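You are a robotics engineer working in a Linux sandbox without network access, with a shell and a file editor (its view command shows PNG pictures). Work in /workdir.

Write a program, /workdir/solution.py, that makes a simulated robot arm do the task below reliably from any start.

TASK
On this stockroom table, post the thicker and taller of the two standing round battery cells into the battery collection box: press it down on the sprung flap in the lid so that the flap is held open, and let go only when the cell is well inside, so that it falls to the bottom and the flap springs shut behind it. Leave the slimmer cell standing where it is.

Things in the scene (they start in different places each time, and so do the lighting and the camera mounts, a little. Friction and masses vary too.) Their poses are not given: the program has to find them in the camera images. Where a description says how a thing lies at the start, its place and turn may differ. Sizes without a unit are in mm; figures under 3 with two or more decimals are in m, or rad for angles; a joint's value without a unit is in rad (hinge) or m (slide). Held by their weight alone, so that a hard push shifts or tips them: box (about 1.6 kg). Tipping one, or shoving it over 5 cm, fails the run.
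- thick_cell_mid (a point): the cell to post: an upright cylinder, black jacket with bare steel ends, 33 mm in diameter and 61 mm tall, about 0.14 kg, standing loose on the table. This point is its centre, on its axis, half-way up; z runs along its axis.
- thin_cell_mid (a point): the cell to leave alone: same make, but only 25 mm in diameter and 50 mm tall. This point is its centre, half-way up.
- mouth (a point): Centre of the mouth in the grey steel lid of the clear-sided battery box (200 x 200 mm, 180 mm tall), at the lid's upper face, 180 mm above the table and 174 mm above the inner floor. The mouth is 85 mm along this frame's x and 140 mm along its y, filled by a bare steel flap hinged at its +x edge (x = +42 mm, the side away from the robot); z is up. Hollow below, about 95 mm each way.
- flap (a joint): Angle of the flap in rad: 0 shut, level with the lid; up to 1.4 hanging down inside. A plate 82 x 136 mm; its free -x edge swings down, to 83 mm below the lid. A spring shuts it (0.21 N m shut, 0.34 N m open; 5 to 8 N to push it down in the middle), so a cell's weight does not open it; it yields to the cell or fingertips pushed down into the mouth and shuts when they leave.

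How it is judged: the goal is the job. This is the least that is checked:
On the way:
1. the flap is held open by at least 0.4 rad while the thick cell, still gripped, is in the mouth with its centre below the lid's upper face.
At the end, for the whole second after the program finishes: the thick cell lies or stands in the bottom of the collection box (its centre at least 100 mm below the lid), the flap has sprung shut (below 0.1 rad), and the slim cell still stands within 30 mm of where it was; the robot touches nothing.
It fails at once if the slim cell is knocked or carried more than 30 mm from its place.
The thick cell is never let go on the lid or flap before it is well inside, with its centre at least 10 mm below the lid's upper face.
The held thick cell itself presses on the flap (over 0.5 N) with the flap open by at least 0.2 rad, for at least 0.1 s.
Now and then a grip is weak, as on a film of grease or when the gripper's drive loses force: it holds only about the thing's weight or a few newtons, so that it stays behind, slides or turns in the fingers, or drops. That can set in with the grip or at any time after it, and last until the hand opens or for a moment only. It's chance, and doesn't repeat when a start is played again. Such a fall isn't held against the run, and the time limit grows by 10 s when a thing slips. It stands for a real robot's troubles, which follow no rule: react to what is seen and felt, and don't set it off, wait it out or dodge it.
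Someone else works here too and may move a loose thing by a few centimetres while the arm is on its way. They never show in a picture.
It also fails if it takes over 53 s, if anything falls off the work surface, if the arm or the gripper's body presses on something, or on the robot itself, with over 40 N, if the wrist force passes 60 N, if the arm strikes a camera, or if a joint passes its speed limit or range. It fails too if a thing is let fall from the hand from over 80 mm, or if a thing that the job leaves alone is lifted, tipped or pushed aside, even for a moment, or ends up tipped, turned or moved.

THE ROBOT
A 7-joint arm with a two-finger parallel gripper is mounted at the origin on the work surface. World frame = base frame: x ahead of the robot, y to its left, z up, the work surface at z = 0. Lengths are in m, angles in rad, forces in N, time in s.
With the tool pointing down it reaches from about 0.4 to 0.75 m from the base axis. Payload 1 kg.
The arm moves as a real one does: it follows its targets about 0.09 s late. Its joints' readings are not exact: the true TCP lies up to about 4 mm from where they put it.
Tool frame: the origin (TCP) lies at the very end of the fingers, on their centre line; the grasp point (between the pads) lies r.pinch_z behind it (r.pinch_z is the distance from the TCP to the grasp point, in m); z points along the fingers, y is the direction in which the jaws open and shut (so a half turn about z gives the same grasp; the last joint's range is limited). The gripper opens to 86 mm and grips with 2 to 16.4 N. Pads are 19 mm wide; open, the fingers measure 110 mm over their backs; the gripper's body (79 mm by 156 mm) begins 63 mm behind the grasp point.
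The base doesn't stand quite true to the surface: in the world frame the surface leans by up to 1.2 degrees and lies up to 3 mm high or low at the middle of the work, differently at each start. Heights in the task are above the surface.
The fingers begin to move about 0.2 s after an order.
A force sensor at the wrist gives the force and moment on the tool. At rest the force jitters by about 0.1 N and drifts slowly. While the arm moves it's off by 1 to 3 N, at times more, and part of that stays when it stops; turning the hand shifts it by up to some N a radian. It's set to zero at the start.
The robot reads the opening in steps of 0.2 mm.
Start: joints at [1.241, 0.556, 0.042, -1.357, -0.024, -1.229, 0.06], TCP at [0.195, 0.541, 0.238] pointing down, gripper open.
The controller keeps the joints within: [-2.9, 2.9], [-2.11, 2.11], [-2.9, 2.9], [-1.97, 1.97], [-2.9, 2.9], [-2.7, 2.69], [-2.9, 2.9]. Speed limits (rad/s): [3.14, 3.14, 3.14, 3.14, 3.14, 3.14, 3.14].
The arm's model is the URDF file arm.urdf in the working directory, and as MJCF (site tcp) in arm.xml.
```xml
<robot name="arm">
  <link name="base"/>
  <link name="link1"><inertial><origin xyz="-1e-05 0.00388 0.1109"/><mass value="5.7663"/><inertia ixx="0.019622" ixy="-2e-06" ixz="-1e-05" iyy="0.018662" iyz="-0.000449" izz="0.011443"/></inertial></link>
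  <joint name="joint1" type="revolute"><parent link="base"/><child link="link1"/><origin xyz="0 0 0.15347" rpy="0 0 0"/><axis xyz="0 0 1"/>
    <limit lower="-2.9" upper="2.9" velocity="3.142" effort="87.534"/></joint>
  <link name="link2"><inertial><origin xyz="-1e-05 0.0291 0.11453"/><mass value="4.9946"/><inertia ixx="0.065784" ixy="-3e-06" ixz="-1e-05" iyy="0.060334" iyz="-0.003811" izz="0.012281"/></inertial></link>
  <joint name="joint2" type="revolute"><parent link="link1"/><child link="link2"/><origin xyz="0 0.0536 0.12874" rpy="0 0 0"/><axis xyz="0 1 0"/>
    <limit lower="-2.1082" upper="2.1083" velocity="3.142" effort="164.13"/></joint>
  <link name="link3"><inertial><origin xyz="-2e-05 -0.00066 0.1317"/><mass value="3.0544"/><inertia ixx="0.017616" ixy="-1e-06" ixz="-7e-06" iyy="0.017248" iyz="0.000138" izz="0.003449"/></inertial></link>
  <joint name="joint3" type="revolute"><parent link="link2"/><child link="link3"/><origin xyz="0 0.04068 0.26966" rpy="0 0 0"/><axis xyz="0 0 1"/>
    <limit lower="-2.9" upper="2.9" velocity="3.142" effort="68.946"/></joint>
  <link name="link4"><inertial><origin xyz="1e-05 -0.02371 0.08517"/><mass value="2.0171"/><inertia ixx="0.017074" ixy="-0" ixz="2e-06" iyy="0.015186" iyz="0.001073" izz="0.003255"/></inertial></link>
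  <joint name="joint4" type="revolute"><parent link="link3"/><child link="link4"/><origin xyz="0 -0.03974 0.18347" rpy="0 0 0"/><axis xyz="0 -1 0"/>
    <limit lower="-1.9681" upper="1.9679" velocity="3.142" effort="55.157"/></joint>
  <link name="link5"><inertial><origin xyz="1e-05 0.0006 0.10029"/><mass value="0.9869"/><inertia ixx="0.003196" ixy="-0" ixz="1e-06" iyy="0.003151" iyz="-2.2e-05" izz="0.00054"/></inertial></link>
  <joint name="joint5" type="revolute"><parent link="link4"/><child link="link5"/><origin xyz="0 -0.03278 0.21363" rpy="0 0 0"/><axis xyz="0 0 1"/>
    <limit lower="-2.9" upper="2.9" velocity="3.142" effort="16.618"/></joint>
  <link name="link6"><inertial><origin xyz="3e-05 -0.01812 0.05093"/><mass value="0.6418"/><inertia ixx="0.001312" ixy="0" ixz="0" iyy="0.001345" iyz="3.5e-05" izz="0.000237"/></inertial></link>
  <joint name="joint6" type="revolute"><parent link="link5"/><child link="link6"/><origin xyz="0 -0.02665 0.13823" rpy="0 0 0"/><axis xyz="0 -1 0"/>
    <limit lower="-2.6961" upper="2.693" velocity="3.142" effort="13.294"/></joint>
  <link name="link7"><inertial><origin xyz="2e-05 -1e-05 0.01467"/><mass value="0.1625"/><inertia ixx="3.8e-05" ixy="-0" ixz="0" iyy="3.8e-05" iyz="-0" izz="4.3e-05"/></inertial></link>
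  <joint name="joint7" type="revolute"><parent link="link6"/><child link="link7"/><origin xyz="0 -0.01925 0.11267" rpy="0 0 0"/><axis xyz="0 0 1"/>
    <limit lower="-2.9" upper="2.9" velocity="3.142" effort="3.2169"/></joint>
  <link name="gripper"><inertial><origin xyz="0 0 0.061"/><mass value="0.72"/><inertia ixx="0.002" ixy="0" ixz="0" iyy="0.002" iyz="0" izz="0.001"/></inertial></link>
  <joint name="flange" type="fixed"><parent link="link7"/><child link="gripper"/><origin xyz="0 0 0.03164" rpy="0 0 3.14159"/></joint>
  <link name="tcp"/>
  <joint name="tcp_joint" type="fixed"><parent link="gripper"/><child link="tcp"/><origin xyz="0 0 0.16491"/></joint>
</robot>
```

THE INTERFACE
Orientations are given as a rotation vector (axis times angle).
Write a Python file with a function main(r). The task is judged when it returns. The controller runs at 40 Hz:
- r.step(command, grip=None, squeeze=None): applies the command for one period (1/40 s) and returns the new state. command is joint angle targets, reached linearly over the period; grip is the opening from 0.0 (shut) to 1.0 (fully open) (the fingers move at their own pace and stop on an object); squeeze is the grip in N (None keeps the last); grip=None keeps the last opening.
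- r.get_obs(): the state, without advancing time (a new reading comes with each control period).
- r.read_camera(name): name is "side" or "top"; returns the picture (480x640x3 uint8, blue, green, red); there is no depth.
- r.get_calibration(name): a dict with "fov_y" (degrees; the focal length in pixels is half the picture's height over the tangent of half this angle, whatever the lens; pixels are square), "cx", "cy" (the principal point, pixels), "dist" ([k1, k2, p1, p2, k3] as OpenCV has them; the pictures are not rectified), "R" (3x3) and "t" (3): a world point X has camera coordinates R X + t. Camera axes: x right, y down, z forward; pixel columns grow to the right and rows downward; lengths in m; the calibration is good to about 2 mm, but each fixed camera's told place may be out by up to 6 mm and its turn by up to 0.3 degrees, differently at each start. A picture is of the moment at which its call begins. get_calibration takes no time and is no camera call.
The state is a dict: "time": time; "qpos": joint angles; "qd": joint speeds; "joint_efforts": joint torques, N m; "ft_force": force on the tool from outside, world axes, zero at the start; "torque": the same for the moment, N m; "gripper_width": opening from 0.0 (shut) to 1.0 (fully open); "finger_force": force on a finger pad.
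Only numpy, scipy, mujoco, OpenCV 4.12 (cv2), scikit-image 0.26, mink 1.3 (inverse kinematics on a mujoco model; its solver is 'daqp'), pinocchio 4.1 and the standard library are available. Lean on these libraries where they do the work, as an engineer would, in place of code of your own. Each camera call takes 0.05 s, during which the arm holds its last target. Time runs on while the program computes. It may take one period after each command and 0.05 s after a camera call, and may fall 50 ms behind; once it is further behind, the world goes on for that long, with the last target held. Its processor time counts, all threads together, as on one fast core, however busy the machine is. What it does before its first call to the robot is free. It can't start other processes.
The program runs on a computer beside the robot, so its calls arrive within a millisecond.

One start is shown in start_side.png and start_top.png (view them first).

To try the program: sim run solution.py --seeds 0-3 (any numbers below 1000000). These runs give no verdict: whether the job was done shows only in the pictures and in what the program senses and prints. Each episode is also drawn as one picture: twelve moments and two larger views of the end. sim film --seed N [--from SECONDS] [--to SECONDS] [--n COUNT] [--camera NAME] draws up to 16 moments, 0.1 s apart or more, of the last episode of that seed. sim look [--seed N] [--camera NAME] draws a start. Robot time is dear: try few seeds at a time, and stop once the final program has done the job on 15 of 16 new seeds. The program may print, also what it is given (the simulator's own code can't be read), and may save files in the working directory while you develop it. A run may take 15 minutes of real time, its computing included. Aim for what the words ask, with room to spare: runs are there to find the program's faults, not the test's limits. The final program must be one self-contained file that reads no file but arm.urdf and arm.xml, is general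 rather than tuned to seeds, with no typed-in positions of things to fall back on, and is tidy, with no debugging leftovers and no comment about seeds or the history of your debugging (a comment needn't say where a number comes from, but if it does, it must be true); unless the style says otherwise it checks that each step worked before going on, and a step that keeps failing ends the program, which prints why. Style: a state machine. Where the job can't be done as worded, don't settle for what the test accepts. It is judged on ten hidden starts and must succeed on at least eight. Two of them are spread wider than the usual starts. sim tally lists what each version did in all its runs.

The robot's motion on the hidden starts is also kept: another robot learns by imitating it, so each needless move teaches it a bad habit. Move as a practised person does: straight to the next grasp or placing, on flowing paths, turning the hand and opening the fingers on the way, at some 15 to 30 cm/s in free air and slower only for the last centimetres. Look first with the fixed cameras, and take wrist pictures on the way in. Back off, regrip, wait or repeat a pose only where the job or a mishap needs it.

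View /workdir/start_side.png

View /workdir/start_top.png

```bash
cd /workdir; ls -la; cat arm.xml; sim --help; nproc
```

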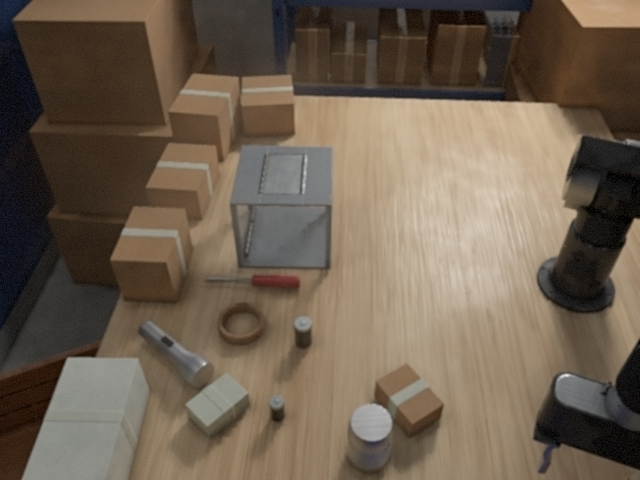

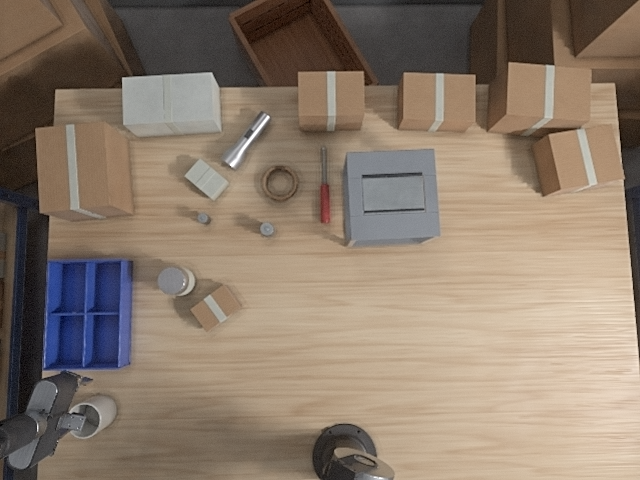

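```text
total 816
drwxr-xr-x  3 agent agent   4096 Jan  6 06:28 .
drwxr-xr-x 23 root  root    4096 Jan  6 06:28 ..
-rw-r--r--  1 agent agent   3485 Jan  1  1970 arm.urdf
-rw-r--r--  1 agent agent   2420 Jan  1  1970 arm.xml
drwxr-xr-x  2 agent agent   4096 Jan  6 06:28 pics
-rw-r--r--  1 agent agent 397101 Jan  1  1970 start_side.png
-rw-r--r--  1 agent agent 417485 Jan  1  1970 start_top.png
<mujoco model="arm">
  <compiler angle="radian" eulerseq="XYZ"/>
  <worldbody>
    <body name="link1" pos="0 0 0.15347" euler="0 0 0">
      <joint name="joint1" axis="0 0 1" range="-2.9 2.9" armature="1.2"/>
      <inertial pos="-1e-05 0.00388 0.1109" mass="5.7663" fullinertia="0.019622 0.018662 0.011443 -2e-06 -1e-05 -0.000449"/>
      <body name="link2" pos="0 0.0536 0.12874" euler="0 0 0">
        <joint name="joint2" axis="0 1 0" range="-2.1082 2.1083" armature="2.99"/>
        <inertial pos="-1e-05 0.0291 0.11453" mass="4.9946" fullinertia="0.065784 0.060334 0.012281 -3e-06 -1e-05 -0.003811"/>
        <body name="link3" pos="0 0.04068 0.26966" euler="0 0 0">
          <joint name="joint3" axis="0 0 1" range="-2.9 2.9" armature="0.602"/>
          <inertial pos="-2e-05 -0.00066 0.1317" mass="3.0544" fullinertia="0.017616 0.017248 0.003449 -1e-06 -7e-06 0.000138"/>
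          <body name="link4" pos="0 -0.03974 0.18347" euler="0 0 0">
            <joint name="joint4" axis="0 -1 0" range="-1.9681 1.9679" armature="0.567"/>
            <inertial pos="1e-05 -0.02371 0.08517" mass="2.0171" fullinertia="0.017074 0.015186 0.003255 -0 2e-06 0.001073"/>
            <body name="link5" pos="0 -0.03278 0.21363" euler="0 0 0">
              <joint name="joint5" axis="0 0 1" range="-2.9 2.9" armature="0.107"/>
              <inertial pos="1e-05 0.0006 0.10029" mass="0.9869" fullinertia="0.003196 0.003151 0.00054 -0 1e-06 -2.2e-05"/>
              <body name="link6" pos="0 -0.02665 0.13823" euler="0 0 0">
                <joint name="joint6" axis="0 -1 0" range="-2.6961 2.693" armature="0.075"/>
                <inertial pos="3e-05 -0.01812 0.05093" mass="0.6418" fullinertia="0.001312 0.001345 0.000237 0 0 3.5e-05"/>
                <body name="link7" pos="0 -0.01925 0.11267" euler="0 0 0">
                  <joint name="joint7" axis="0 0 1" range="-2.9 2.9" armature="0.00458"/>
                  <inertial pos="2e-05 -1e-05 0.01467" mass="0.1625" fullinertia="3.8e-05 3.8e-05 4.3e-05 -0 0 -0"/>
                  <body name="gripper" pos="0 0 0.03164" euler="0 0 3.14159">
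                    <inertial pos="0 0 0.061" mass="0.72" diaginertia="0.002 0.002 0.001"/>
                    <site name="tcp" pos="0 0 0.16491"/>
                  </body>
                </body>
              </body>
            </body>
          </body>
        </body>
      </body>
    </body>
  </worldbody>
</mujoco>usage: sim [-h] {run,look,film,tally} ...

positional arguments:
  {run,look,film,tally}

options:
  -h, --help            show this help message and exit
4
```

```bash
cd /workdir; for c in run look film tally; do sim $c --help; done; ls pics
cat > probe.py <<'E'
import numpy as np, cv2, pickle, time, os
def main(r):
    o=r.get_obs(); print(o); print([a for a in dir(r) if not a.startswith('_')], r.pinch_z)
    d={}
    for n in ('side','top'):
        d[n]=(r.read_camera(n), r.get_calibration(n)); print(d[n][1])
    d['side2']=r.read_camera('side'); d['top2']=r.read_camera('top')
    os.makedirs('data',exist_ok=True)
    import hashlib
    k=hashlib.md5(d['top'][0].tobytes()).hexdigest()[:6]
    print('key',k)
    pickle.dump(d,open(f'data/{k}.pkl','wb'))
E
sim run probe.py --seeds 0-1
```

```text
usage: sim run [-h] [--seeds SEEDS] [--film] program

positional arguments:
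  program

options:
  -h, --help     show this help message and exit
  --seeds SEEDS
  --film
usage: sim look [-h] [--seed SEED] [--camera CAMERA]

options:
  -h, --help       show this help message and exit
  --seed SEED
  --camera CAMERA
usage: sim film [-h] [--seed SEED] [--from START] [--to STOP] [--n N]
                [--camera CAMERA]

options:
  -h, --help       show this help message and exit
  --seed SEED
  --from START
  --to STOP
  --n N
  --camera CAMERA
usage: sim tally [-h] [program]

positional arguments:
  program

options:
  -h, --help  show this help message and exit
seed 0: ran (1.5 s)
  peaks (forces smoothed over 0.04 s; joint_speed as a share of its limit): {'wrist_N': 0.14, 'joint_speed': 0.0}
  printed:
    {'time': 0.0, 'qpos': array([ 1.24055431,  0.55586765,  0.04362253, -1.3571426 , -0.02161322,
           -1.2293061 ,  0.06032501]), 'qd': array([-0.00723846, -0.00139287, -0.00504216,  0.00138137, -0.00132819,
            0.00250181,  0.00010711]), 'joint_efforts': array([-6.91520397e-02, -4.03380074e+01, -1.76323802e+00,  1.25038329e+01,
           -6.32656542e-01, -3.01231329e-02,  2.43055469e-02]), 'ft_force': array([0., 0., 0.]), 'torque': array([-0.00171208, -0.00110744, -0.00257524]), 'finger_force': 0.0, 'gripper_width': 1.0001636661211128}
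    ['MotionError', 'get_calibration', 'get_obs', 'pinch_z', 'read_camera', 'step'] 0.0115
    {'fov_y': 43.59851132945925, 'cx': 321.01480130089516, 'cy': 245.1545310354586, 'dist': array([-0.02825155,  0.        ,  0.        ,  0.        ,  0.        ]), 'R': array([[-0.99875596, -0.04727897,  0.0158503 ],
           [-0.04402589,  0.68681064, -0.7255018 ],
           [ 0.02341482, -0.72529707, -0.68803772]]), 't': array([0.52705837, 0.09943218, 1.25102488])}
    {'fov_y': 51.72120920228758, 'cx': 321.9114821533851, 'cy': 231.12437588943217, 'dist': array([0.00146353, 0.        , 0.        , 0.        , 0.        ]), 'R': array([[-0.00734333, -0.99993184, -0.00907645],
           [-0.99429726,  0.00826705, -0.10632312],
           [ 0.10639091,  0.00824392, -0.99429021]]), 't': array([0.03899362, 0.5391216 , 1.22461273])}
    key de2842
seed 1: ran (1.5 s)
  peaks (forces smoothed over 0.04 s; joint_speed as a share of its limit): {'wrist_N': 0.12, 'joint_speed': 0.0}
  printed:
    {'time': 0.0, 'qpos': array([ 1.2409565 ,  0.55587706,  0.04370113, -1.3654893 , -0.02150995,
           -1.22929998,  0.06029542]), 'qd': array([-0.00795048, -0.00065938, -0.00219516,  0.00137186, -0.00196271,
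            0.00136942,  0.00121652]), 'joint_efforts': array([-5.35888150e-01, -3.98089206e+01, -1.87092193e+00,  9.05970001e+00,
           -6.31281026e-01, -6.80552860e-02,  2.37721888e-02]), 'ft_force': array([0., 0., 0.]), 'torque': array([ 0.00254127, -0.00581432,  0.00172022]), 'finger_force': 0.0, 'gripper_width': 1.0001636661211128}
    ['MotionError', 'get_calibration', 'get_obs', 'pinch_z', 'read_camera', 'step'] 0.0115
    {'fov_y': 43.59851132945925, 'cx': 321.01480130089516, 'cy': 245.1545310354586, 'dist': array([-0.02825155,  0.        ,  0.        ,  0.        ,  0.        ]), 'R': array([[-9.99902853e-01, -1.39074995e-02,  9.30502588e-04],
           [-1.01911794e-02,  6.83903415e-01, -7.29501377e-01],
           [ 9.50916615e-03, -7.29439991e-01, -6.83978710e-01]]), 't': array([0.52721043, 0.07312558, 1.27851109])}
    {'fov_y': 51.72120920228758, 'cx': 321.9114821533851, 'cy': 231.12437588943217, 'dist': array([0.00146353, 0.        , 0.        , 0.        , 0.        ]), 'R': array([[-2.04234235e-02, -9.99791328e-01, -4.29553970e-04],
           [-9.94914893e-01,  2.03661886e-02, -9.86385982e-02],
           [ 9.86267635e-02, -1.58716822e-03, -9.95123230e-01]]), 't': array([0.05920287, 0.53343963, 1.24980032])}
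    key 991abf
2 run
```

```bash
cd /workdir; ls pics; sim look --seed 2; sim look --seed 2 --camera top; sim look --seed 2 --camera foo; ls pics; sim tally
```

```text
picture: /workdir/pics/look_1.png
picture: /workdir/pics/look_2.png
look_1.png
look_2.png
version 1, probe.py: 2 runs, on seeds 0-1; peak wrist force 0 N, highest fall 0 mm, largest shift of a thing to be left alone 0 mm
The program as it stands hasn't run.
refused: cameras: side, top
```

```bash
cd /workdir; sim run probe.py --seeds 2-15 | grep -E "seed|key" | paste - - > keys.txt; cat keys.txt; echo -e "seed 0: key de2842\nseed 1: key 991abf" >> keys.txt
python3 - <<'E'
import re,os,pickle,cv2,numpy as np
for l in open('keys.txt'):
    m=re.search(r'seed (\d+).*key (\w+)',l)
    if m: os.rename(f'data/{m[2]}.pkl',f'data/s{m[1]}.pkl')
D=[pickle.load(open(f'data/s{i}.pkl','rb')) for i in range(16)]
for n in('top','side'):
  for k in range(2):
    ims=[D[i][n][0] for i in range(8*k,8*k+8)]+[np.zeros((480,640,3),np.uint8)]
    cv2.imwrite(f'pics/m_{n}{k}.png',np.vstack([np.hstack(ims[3*j:3*j+3]) for j in range(3)]))
for d in D:
  print([ (np.round(-d[n][1]['R'].T@d[n][1]['t'],3), round(d[n][1]['fov_y'],1)) for n in ('top','side')])
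E
```

```text
seed 2: ran (1.5 s)	    key 1618a1
seed 3: ran (1.5 s)	    key 46ef6c
seed 4: ran (1.5 s)	    key e9d225
seed 5: ran (1.5 s)	    key 56d141
seed 6: ran (1.5 s)	    key d345eb
seed 7: ran (1.5 s)	    key 6810bc
seed 8: ran (1.5 s)	    key d032d4
seed 9: ran (1.5 s)	    key 323d5d
seed 10: ran (1.5 s)	    key 778564
seed 11: ran (1.5 s)	    key e61548
seed 12: ran (1.5 s)	    key b21684
seed 13: ran (1.5 s)	    key d63add
seed 14: ran (1.5 s)	    key 2d1e41
seed 15: ran (1.5 s)	    key 157b46
[(array([0.406, 0.024, 1.275]), 51.7), (array([0.501, 0.864, 0.925]), 43.6)]
[(array([0.409, 0.05 , 1.296]), 51.7), (array([0.516, 0.89 , 0.927]), 43.6)]
[(array([0.394, 0.047, 1.3  ]), 51.7), (array([0.494, 0.879, 0.961]), 43.6)]
[(array([0.387, 0.042, 1.295]), 51.7), (array([0.463, 0.893, 0.915]), 43.6)]
[(array([0.405, 0.041, 1.3  ]), 51.7), (array([0.527, 0.864, 0.943]), 43.6)]
[(array([0.399, 0.038, 1.283]), 51.7), (array([0.483, 0.87 , 0.946]), 43.6)]
[(array([0.444, 0.03 , 1.29 ]), 51.7), (array([0.515, 0.873, 0.932]), 43.6)]
[(array([0.374, 0.019, 1.277]), 51.7), (array([0.475, 0.855, 0.947]), 43.6)]
[(array([0.428, 0.059, 1.291]), 51.7), (array([0.521, 0.878, 0.951]), 43.6)]
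[(array([0.416, 0.058, 1.299]), 51.7), (array([0.527, 0.897, 0.929]), 43.6)]
[(array([0.443, 0.031, 1.306]), 51.7), (array([0.529, 0.887, 0.958]), 43.6)]
[(array([0.385, 0.05 , 1.301]), 51.7), (array([0.501, 0.878, 0.947]), 43.6)]
[(array([0.39 , 0.07 , 1.286]), 51.7), (array([0.472, 0.901, 0.939]), 43.6)]
[(array([0.438, 0.039, 1.301]), 51.7), (array([0.5  , 0.874, 0.949]), 43.6)]
[(array([0.407, 0.058, 1.29 ]), 51.7), (array([0.484, 0.878, 0.924]), 43.6)]
[(array([0.391, 0.033, 1.296]), 51.7), (array([0.493, 0.871, 0.953]), 43.6)]
```

View /workdir/pics/m_top0.png

View /workdir/pics/m_side0.png

View /workdir/pics/m_top1.png

View /workdir/pics/m_side1.png

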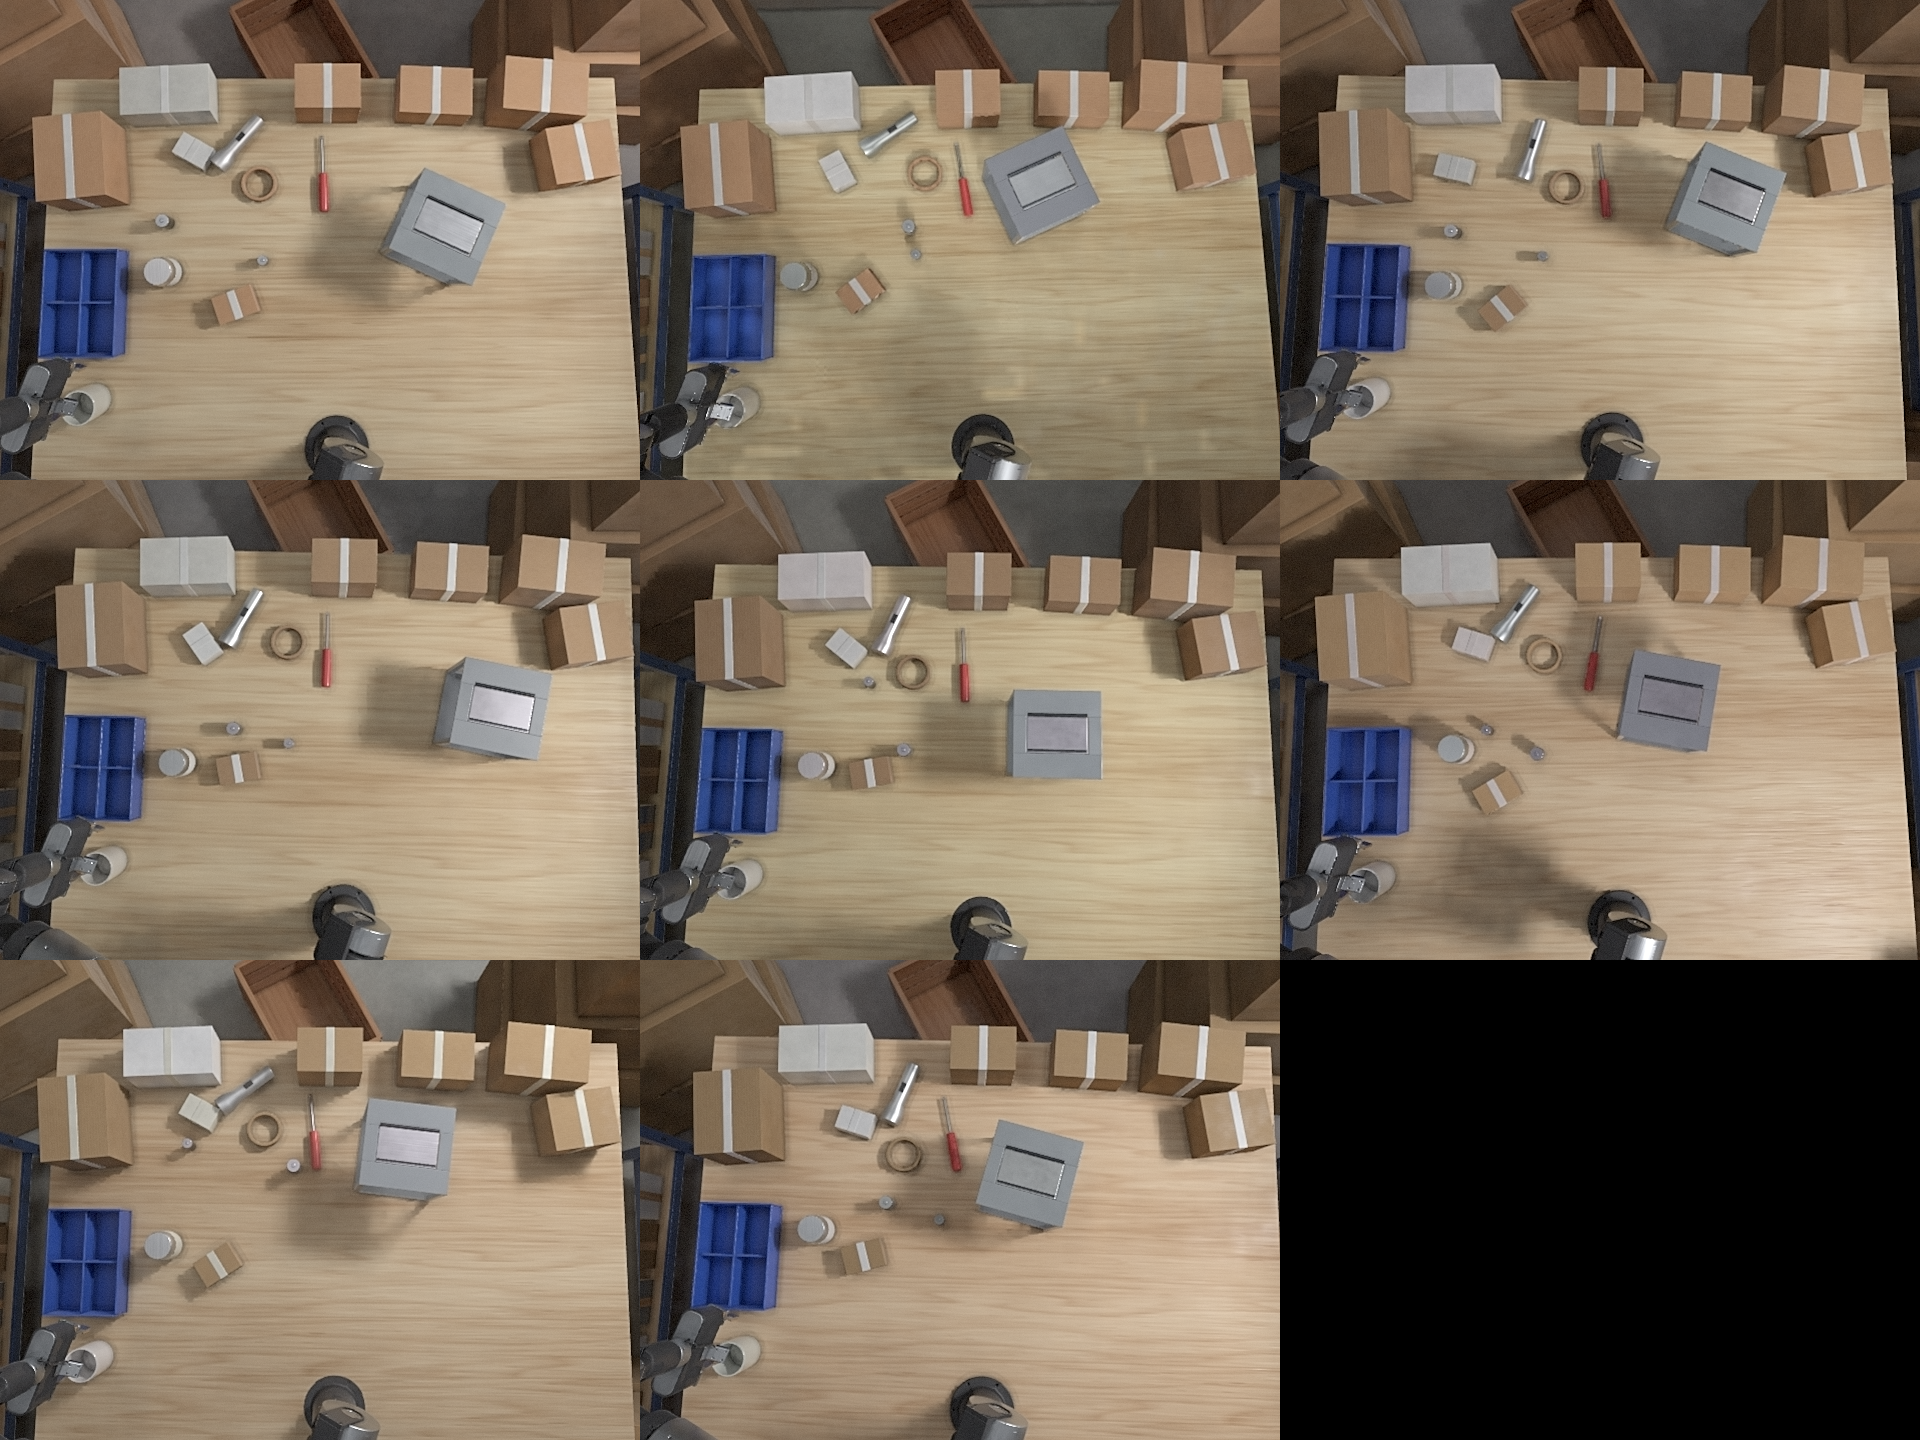

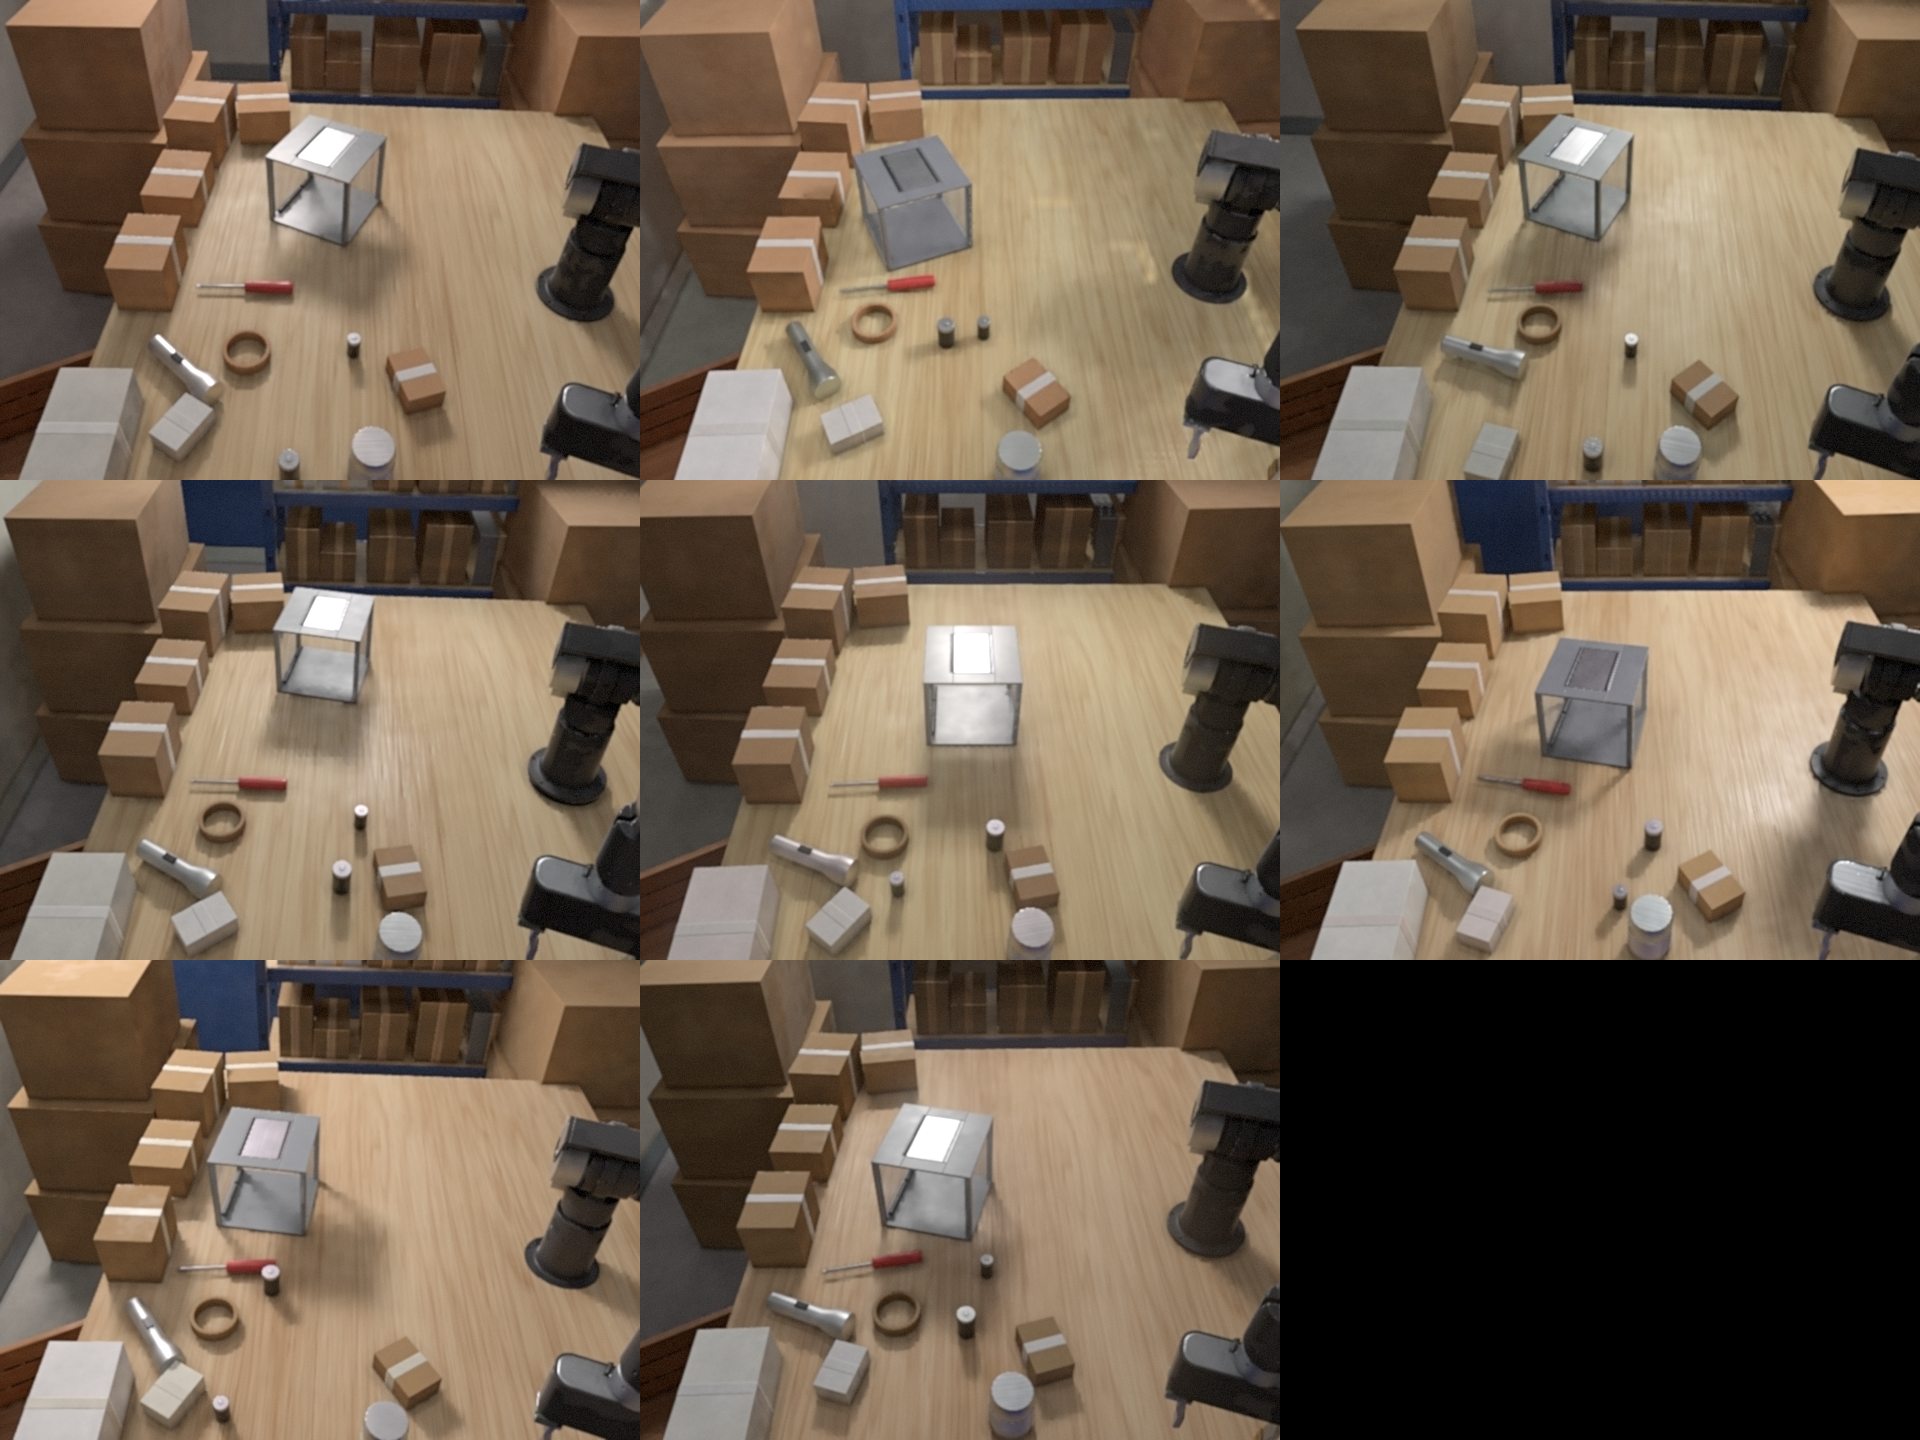

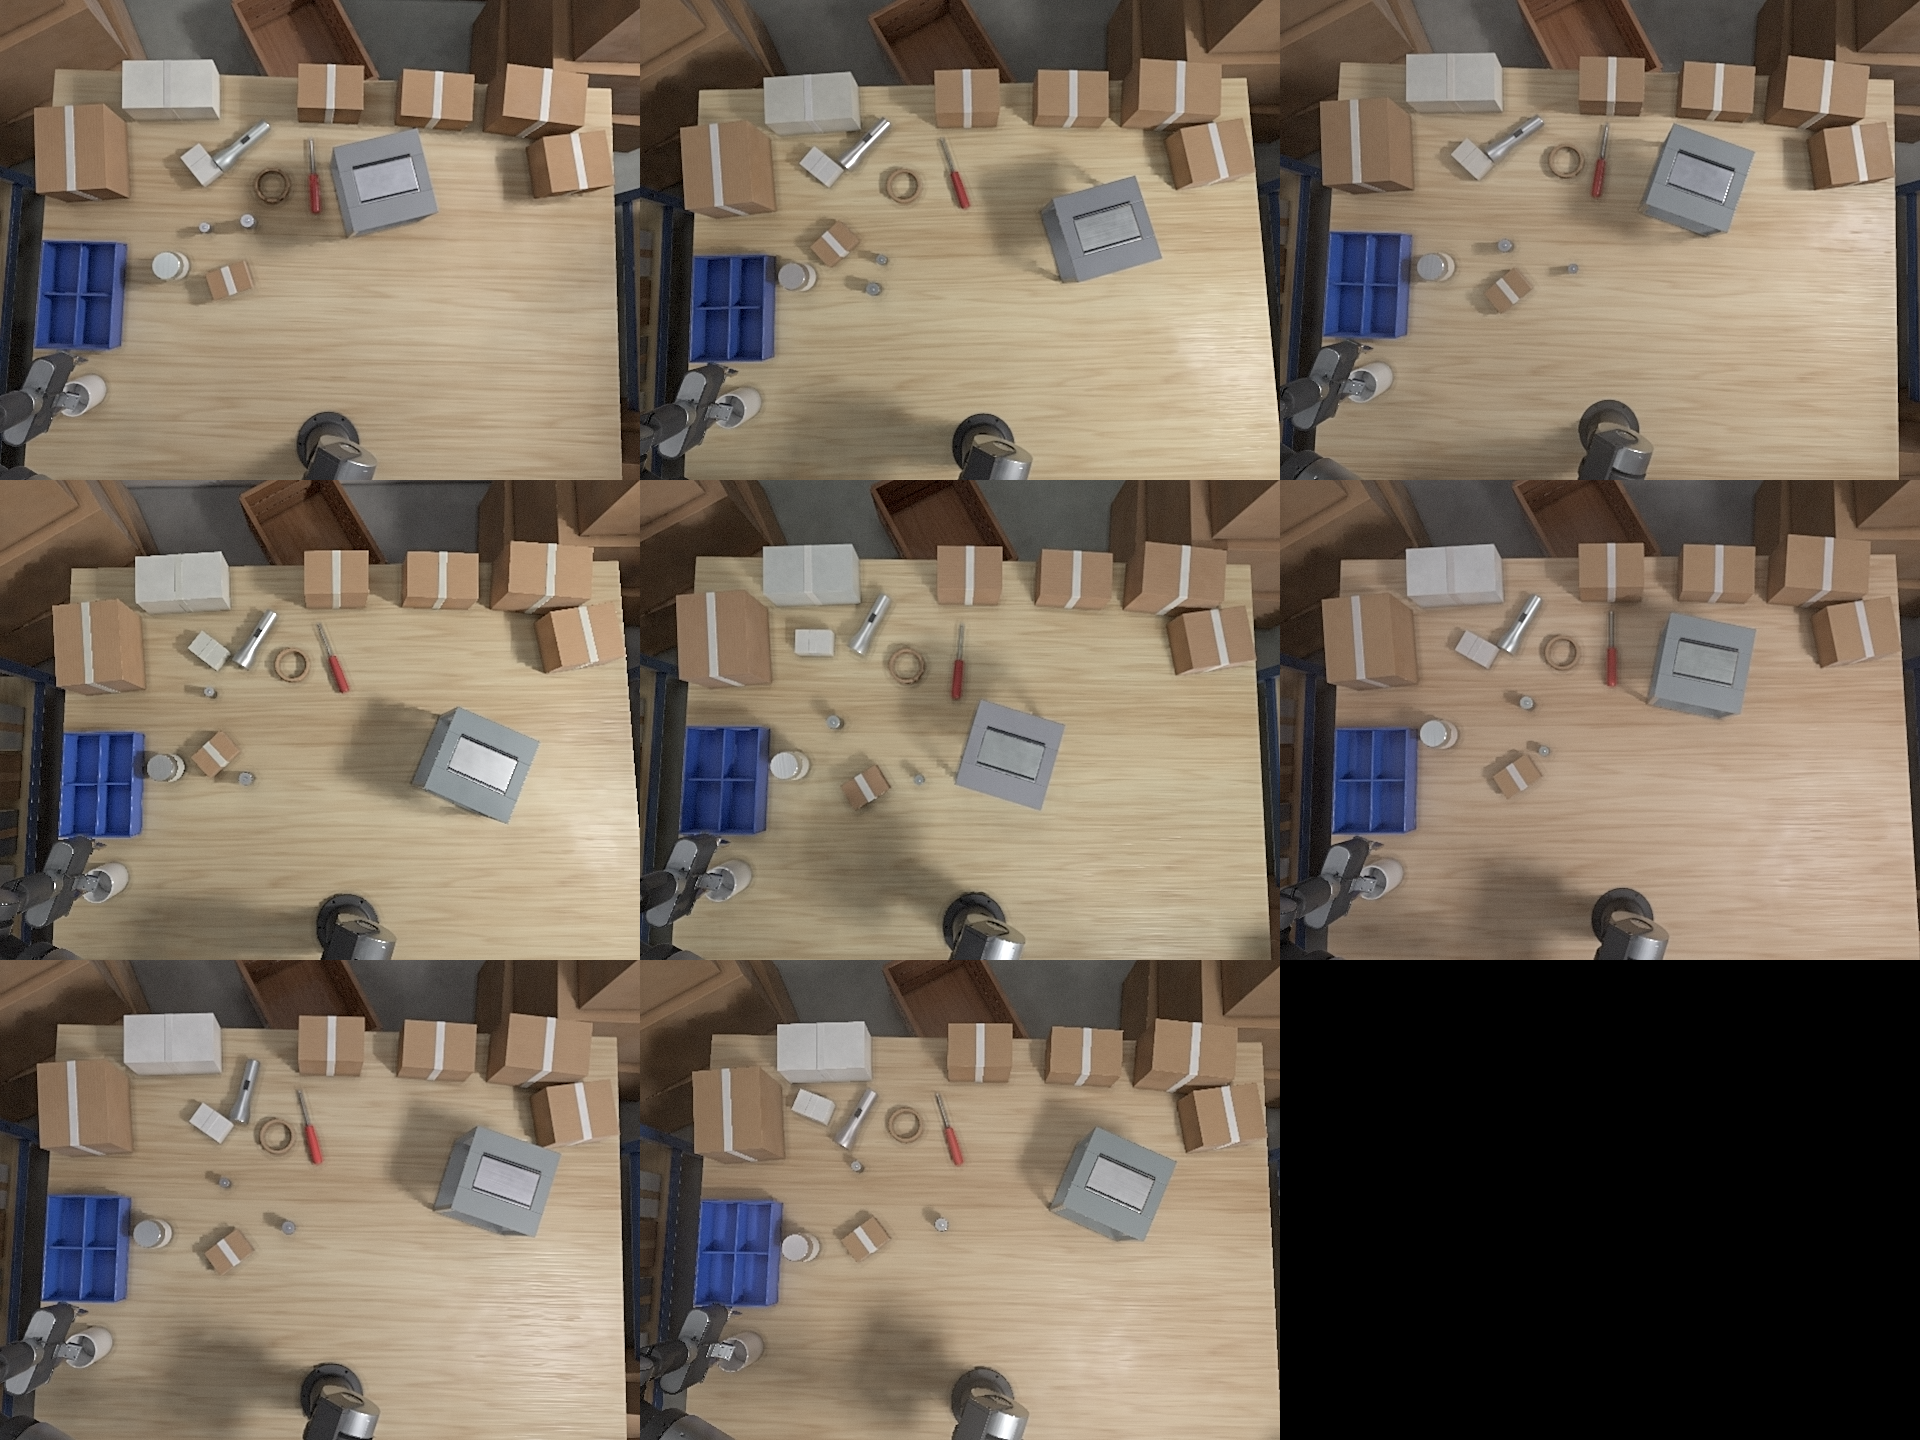

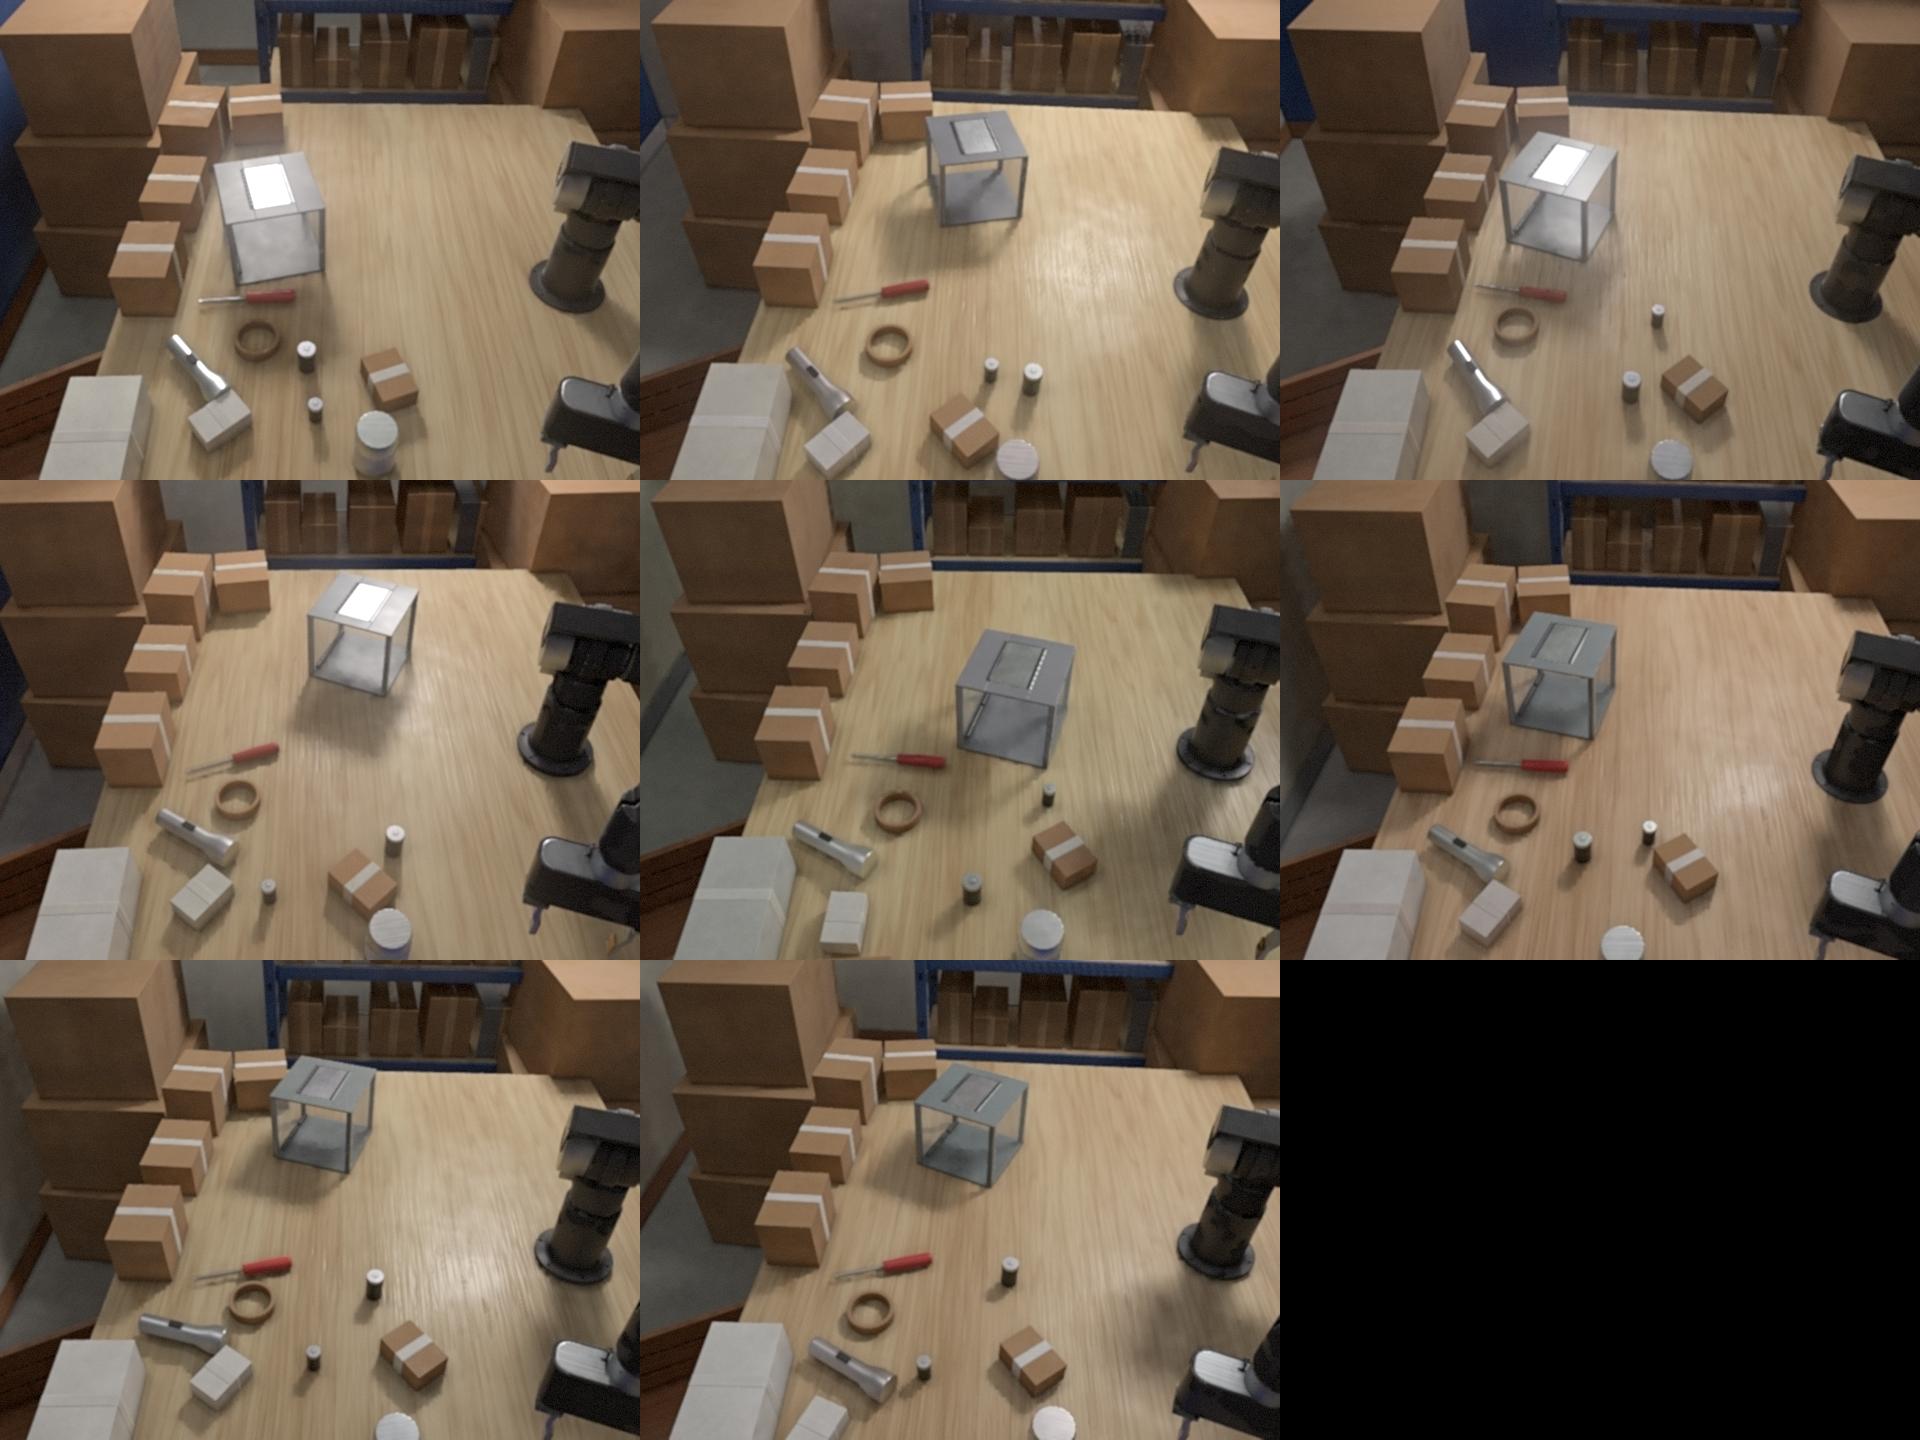

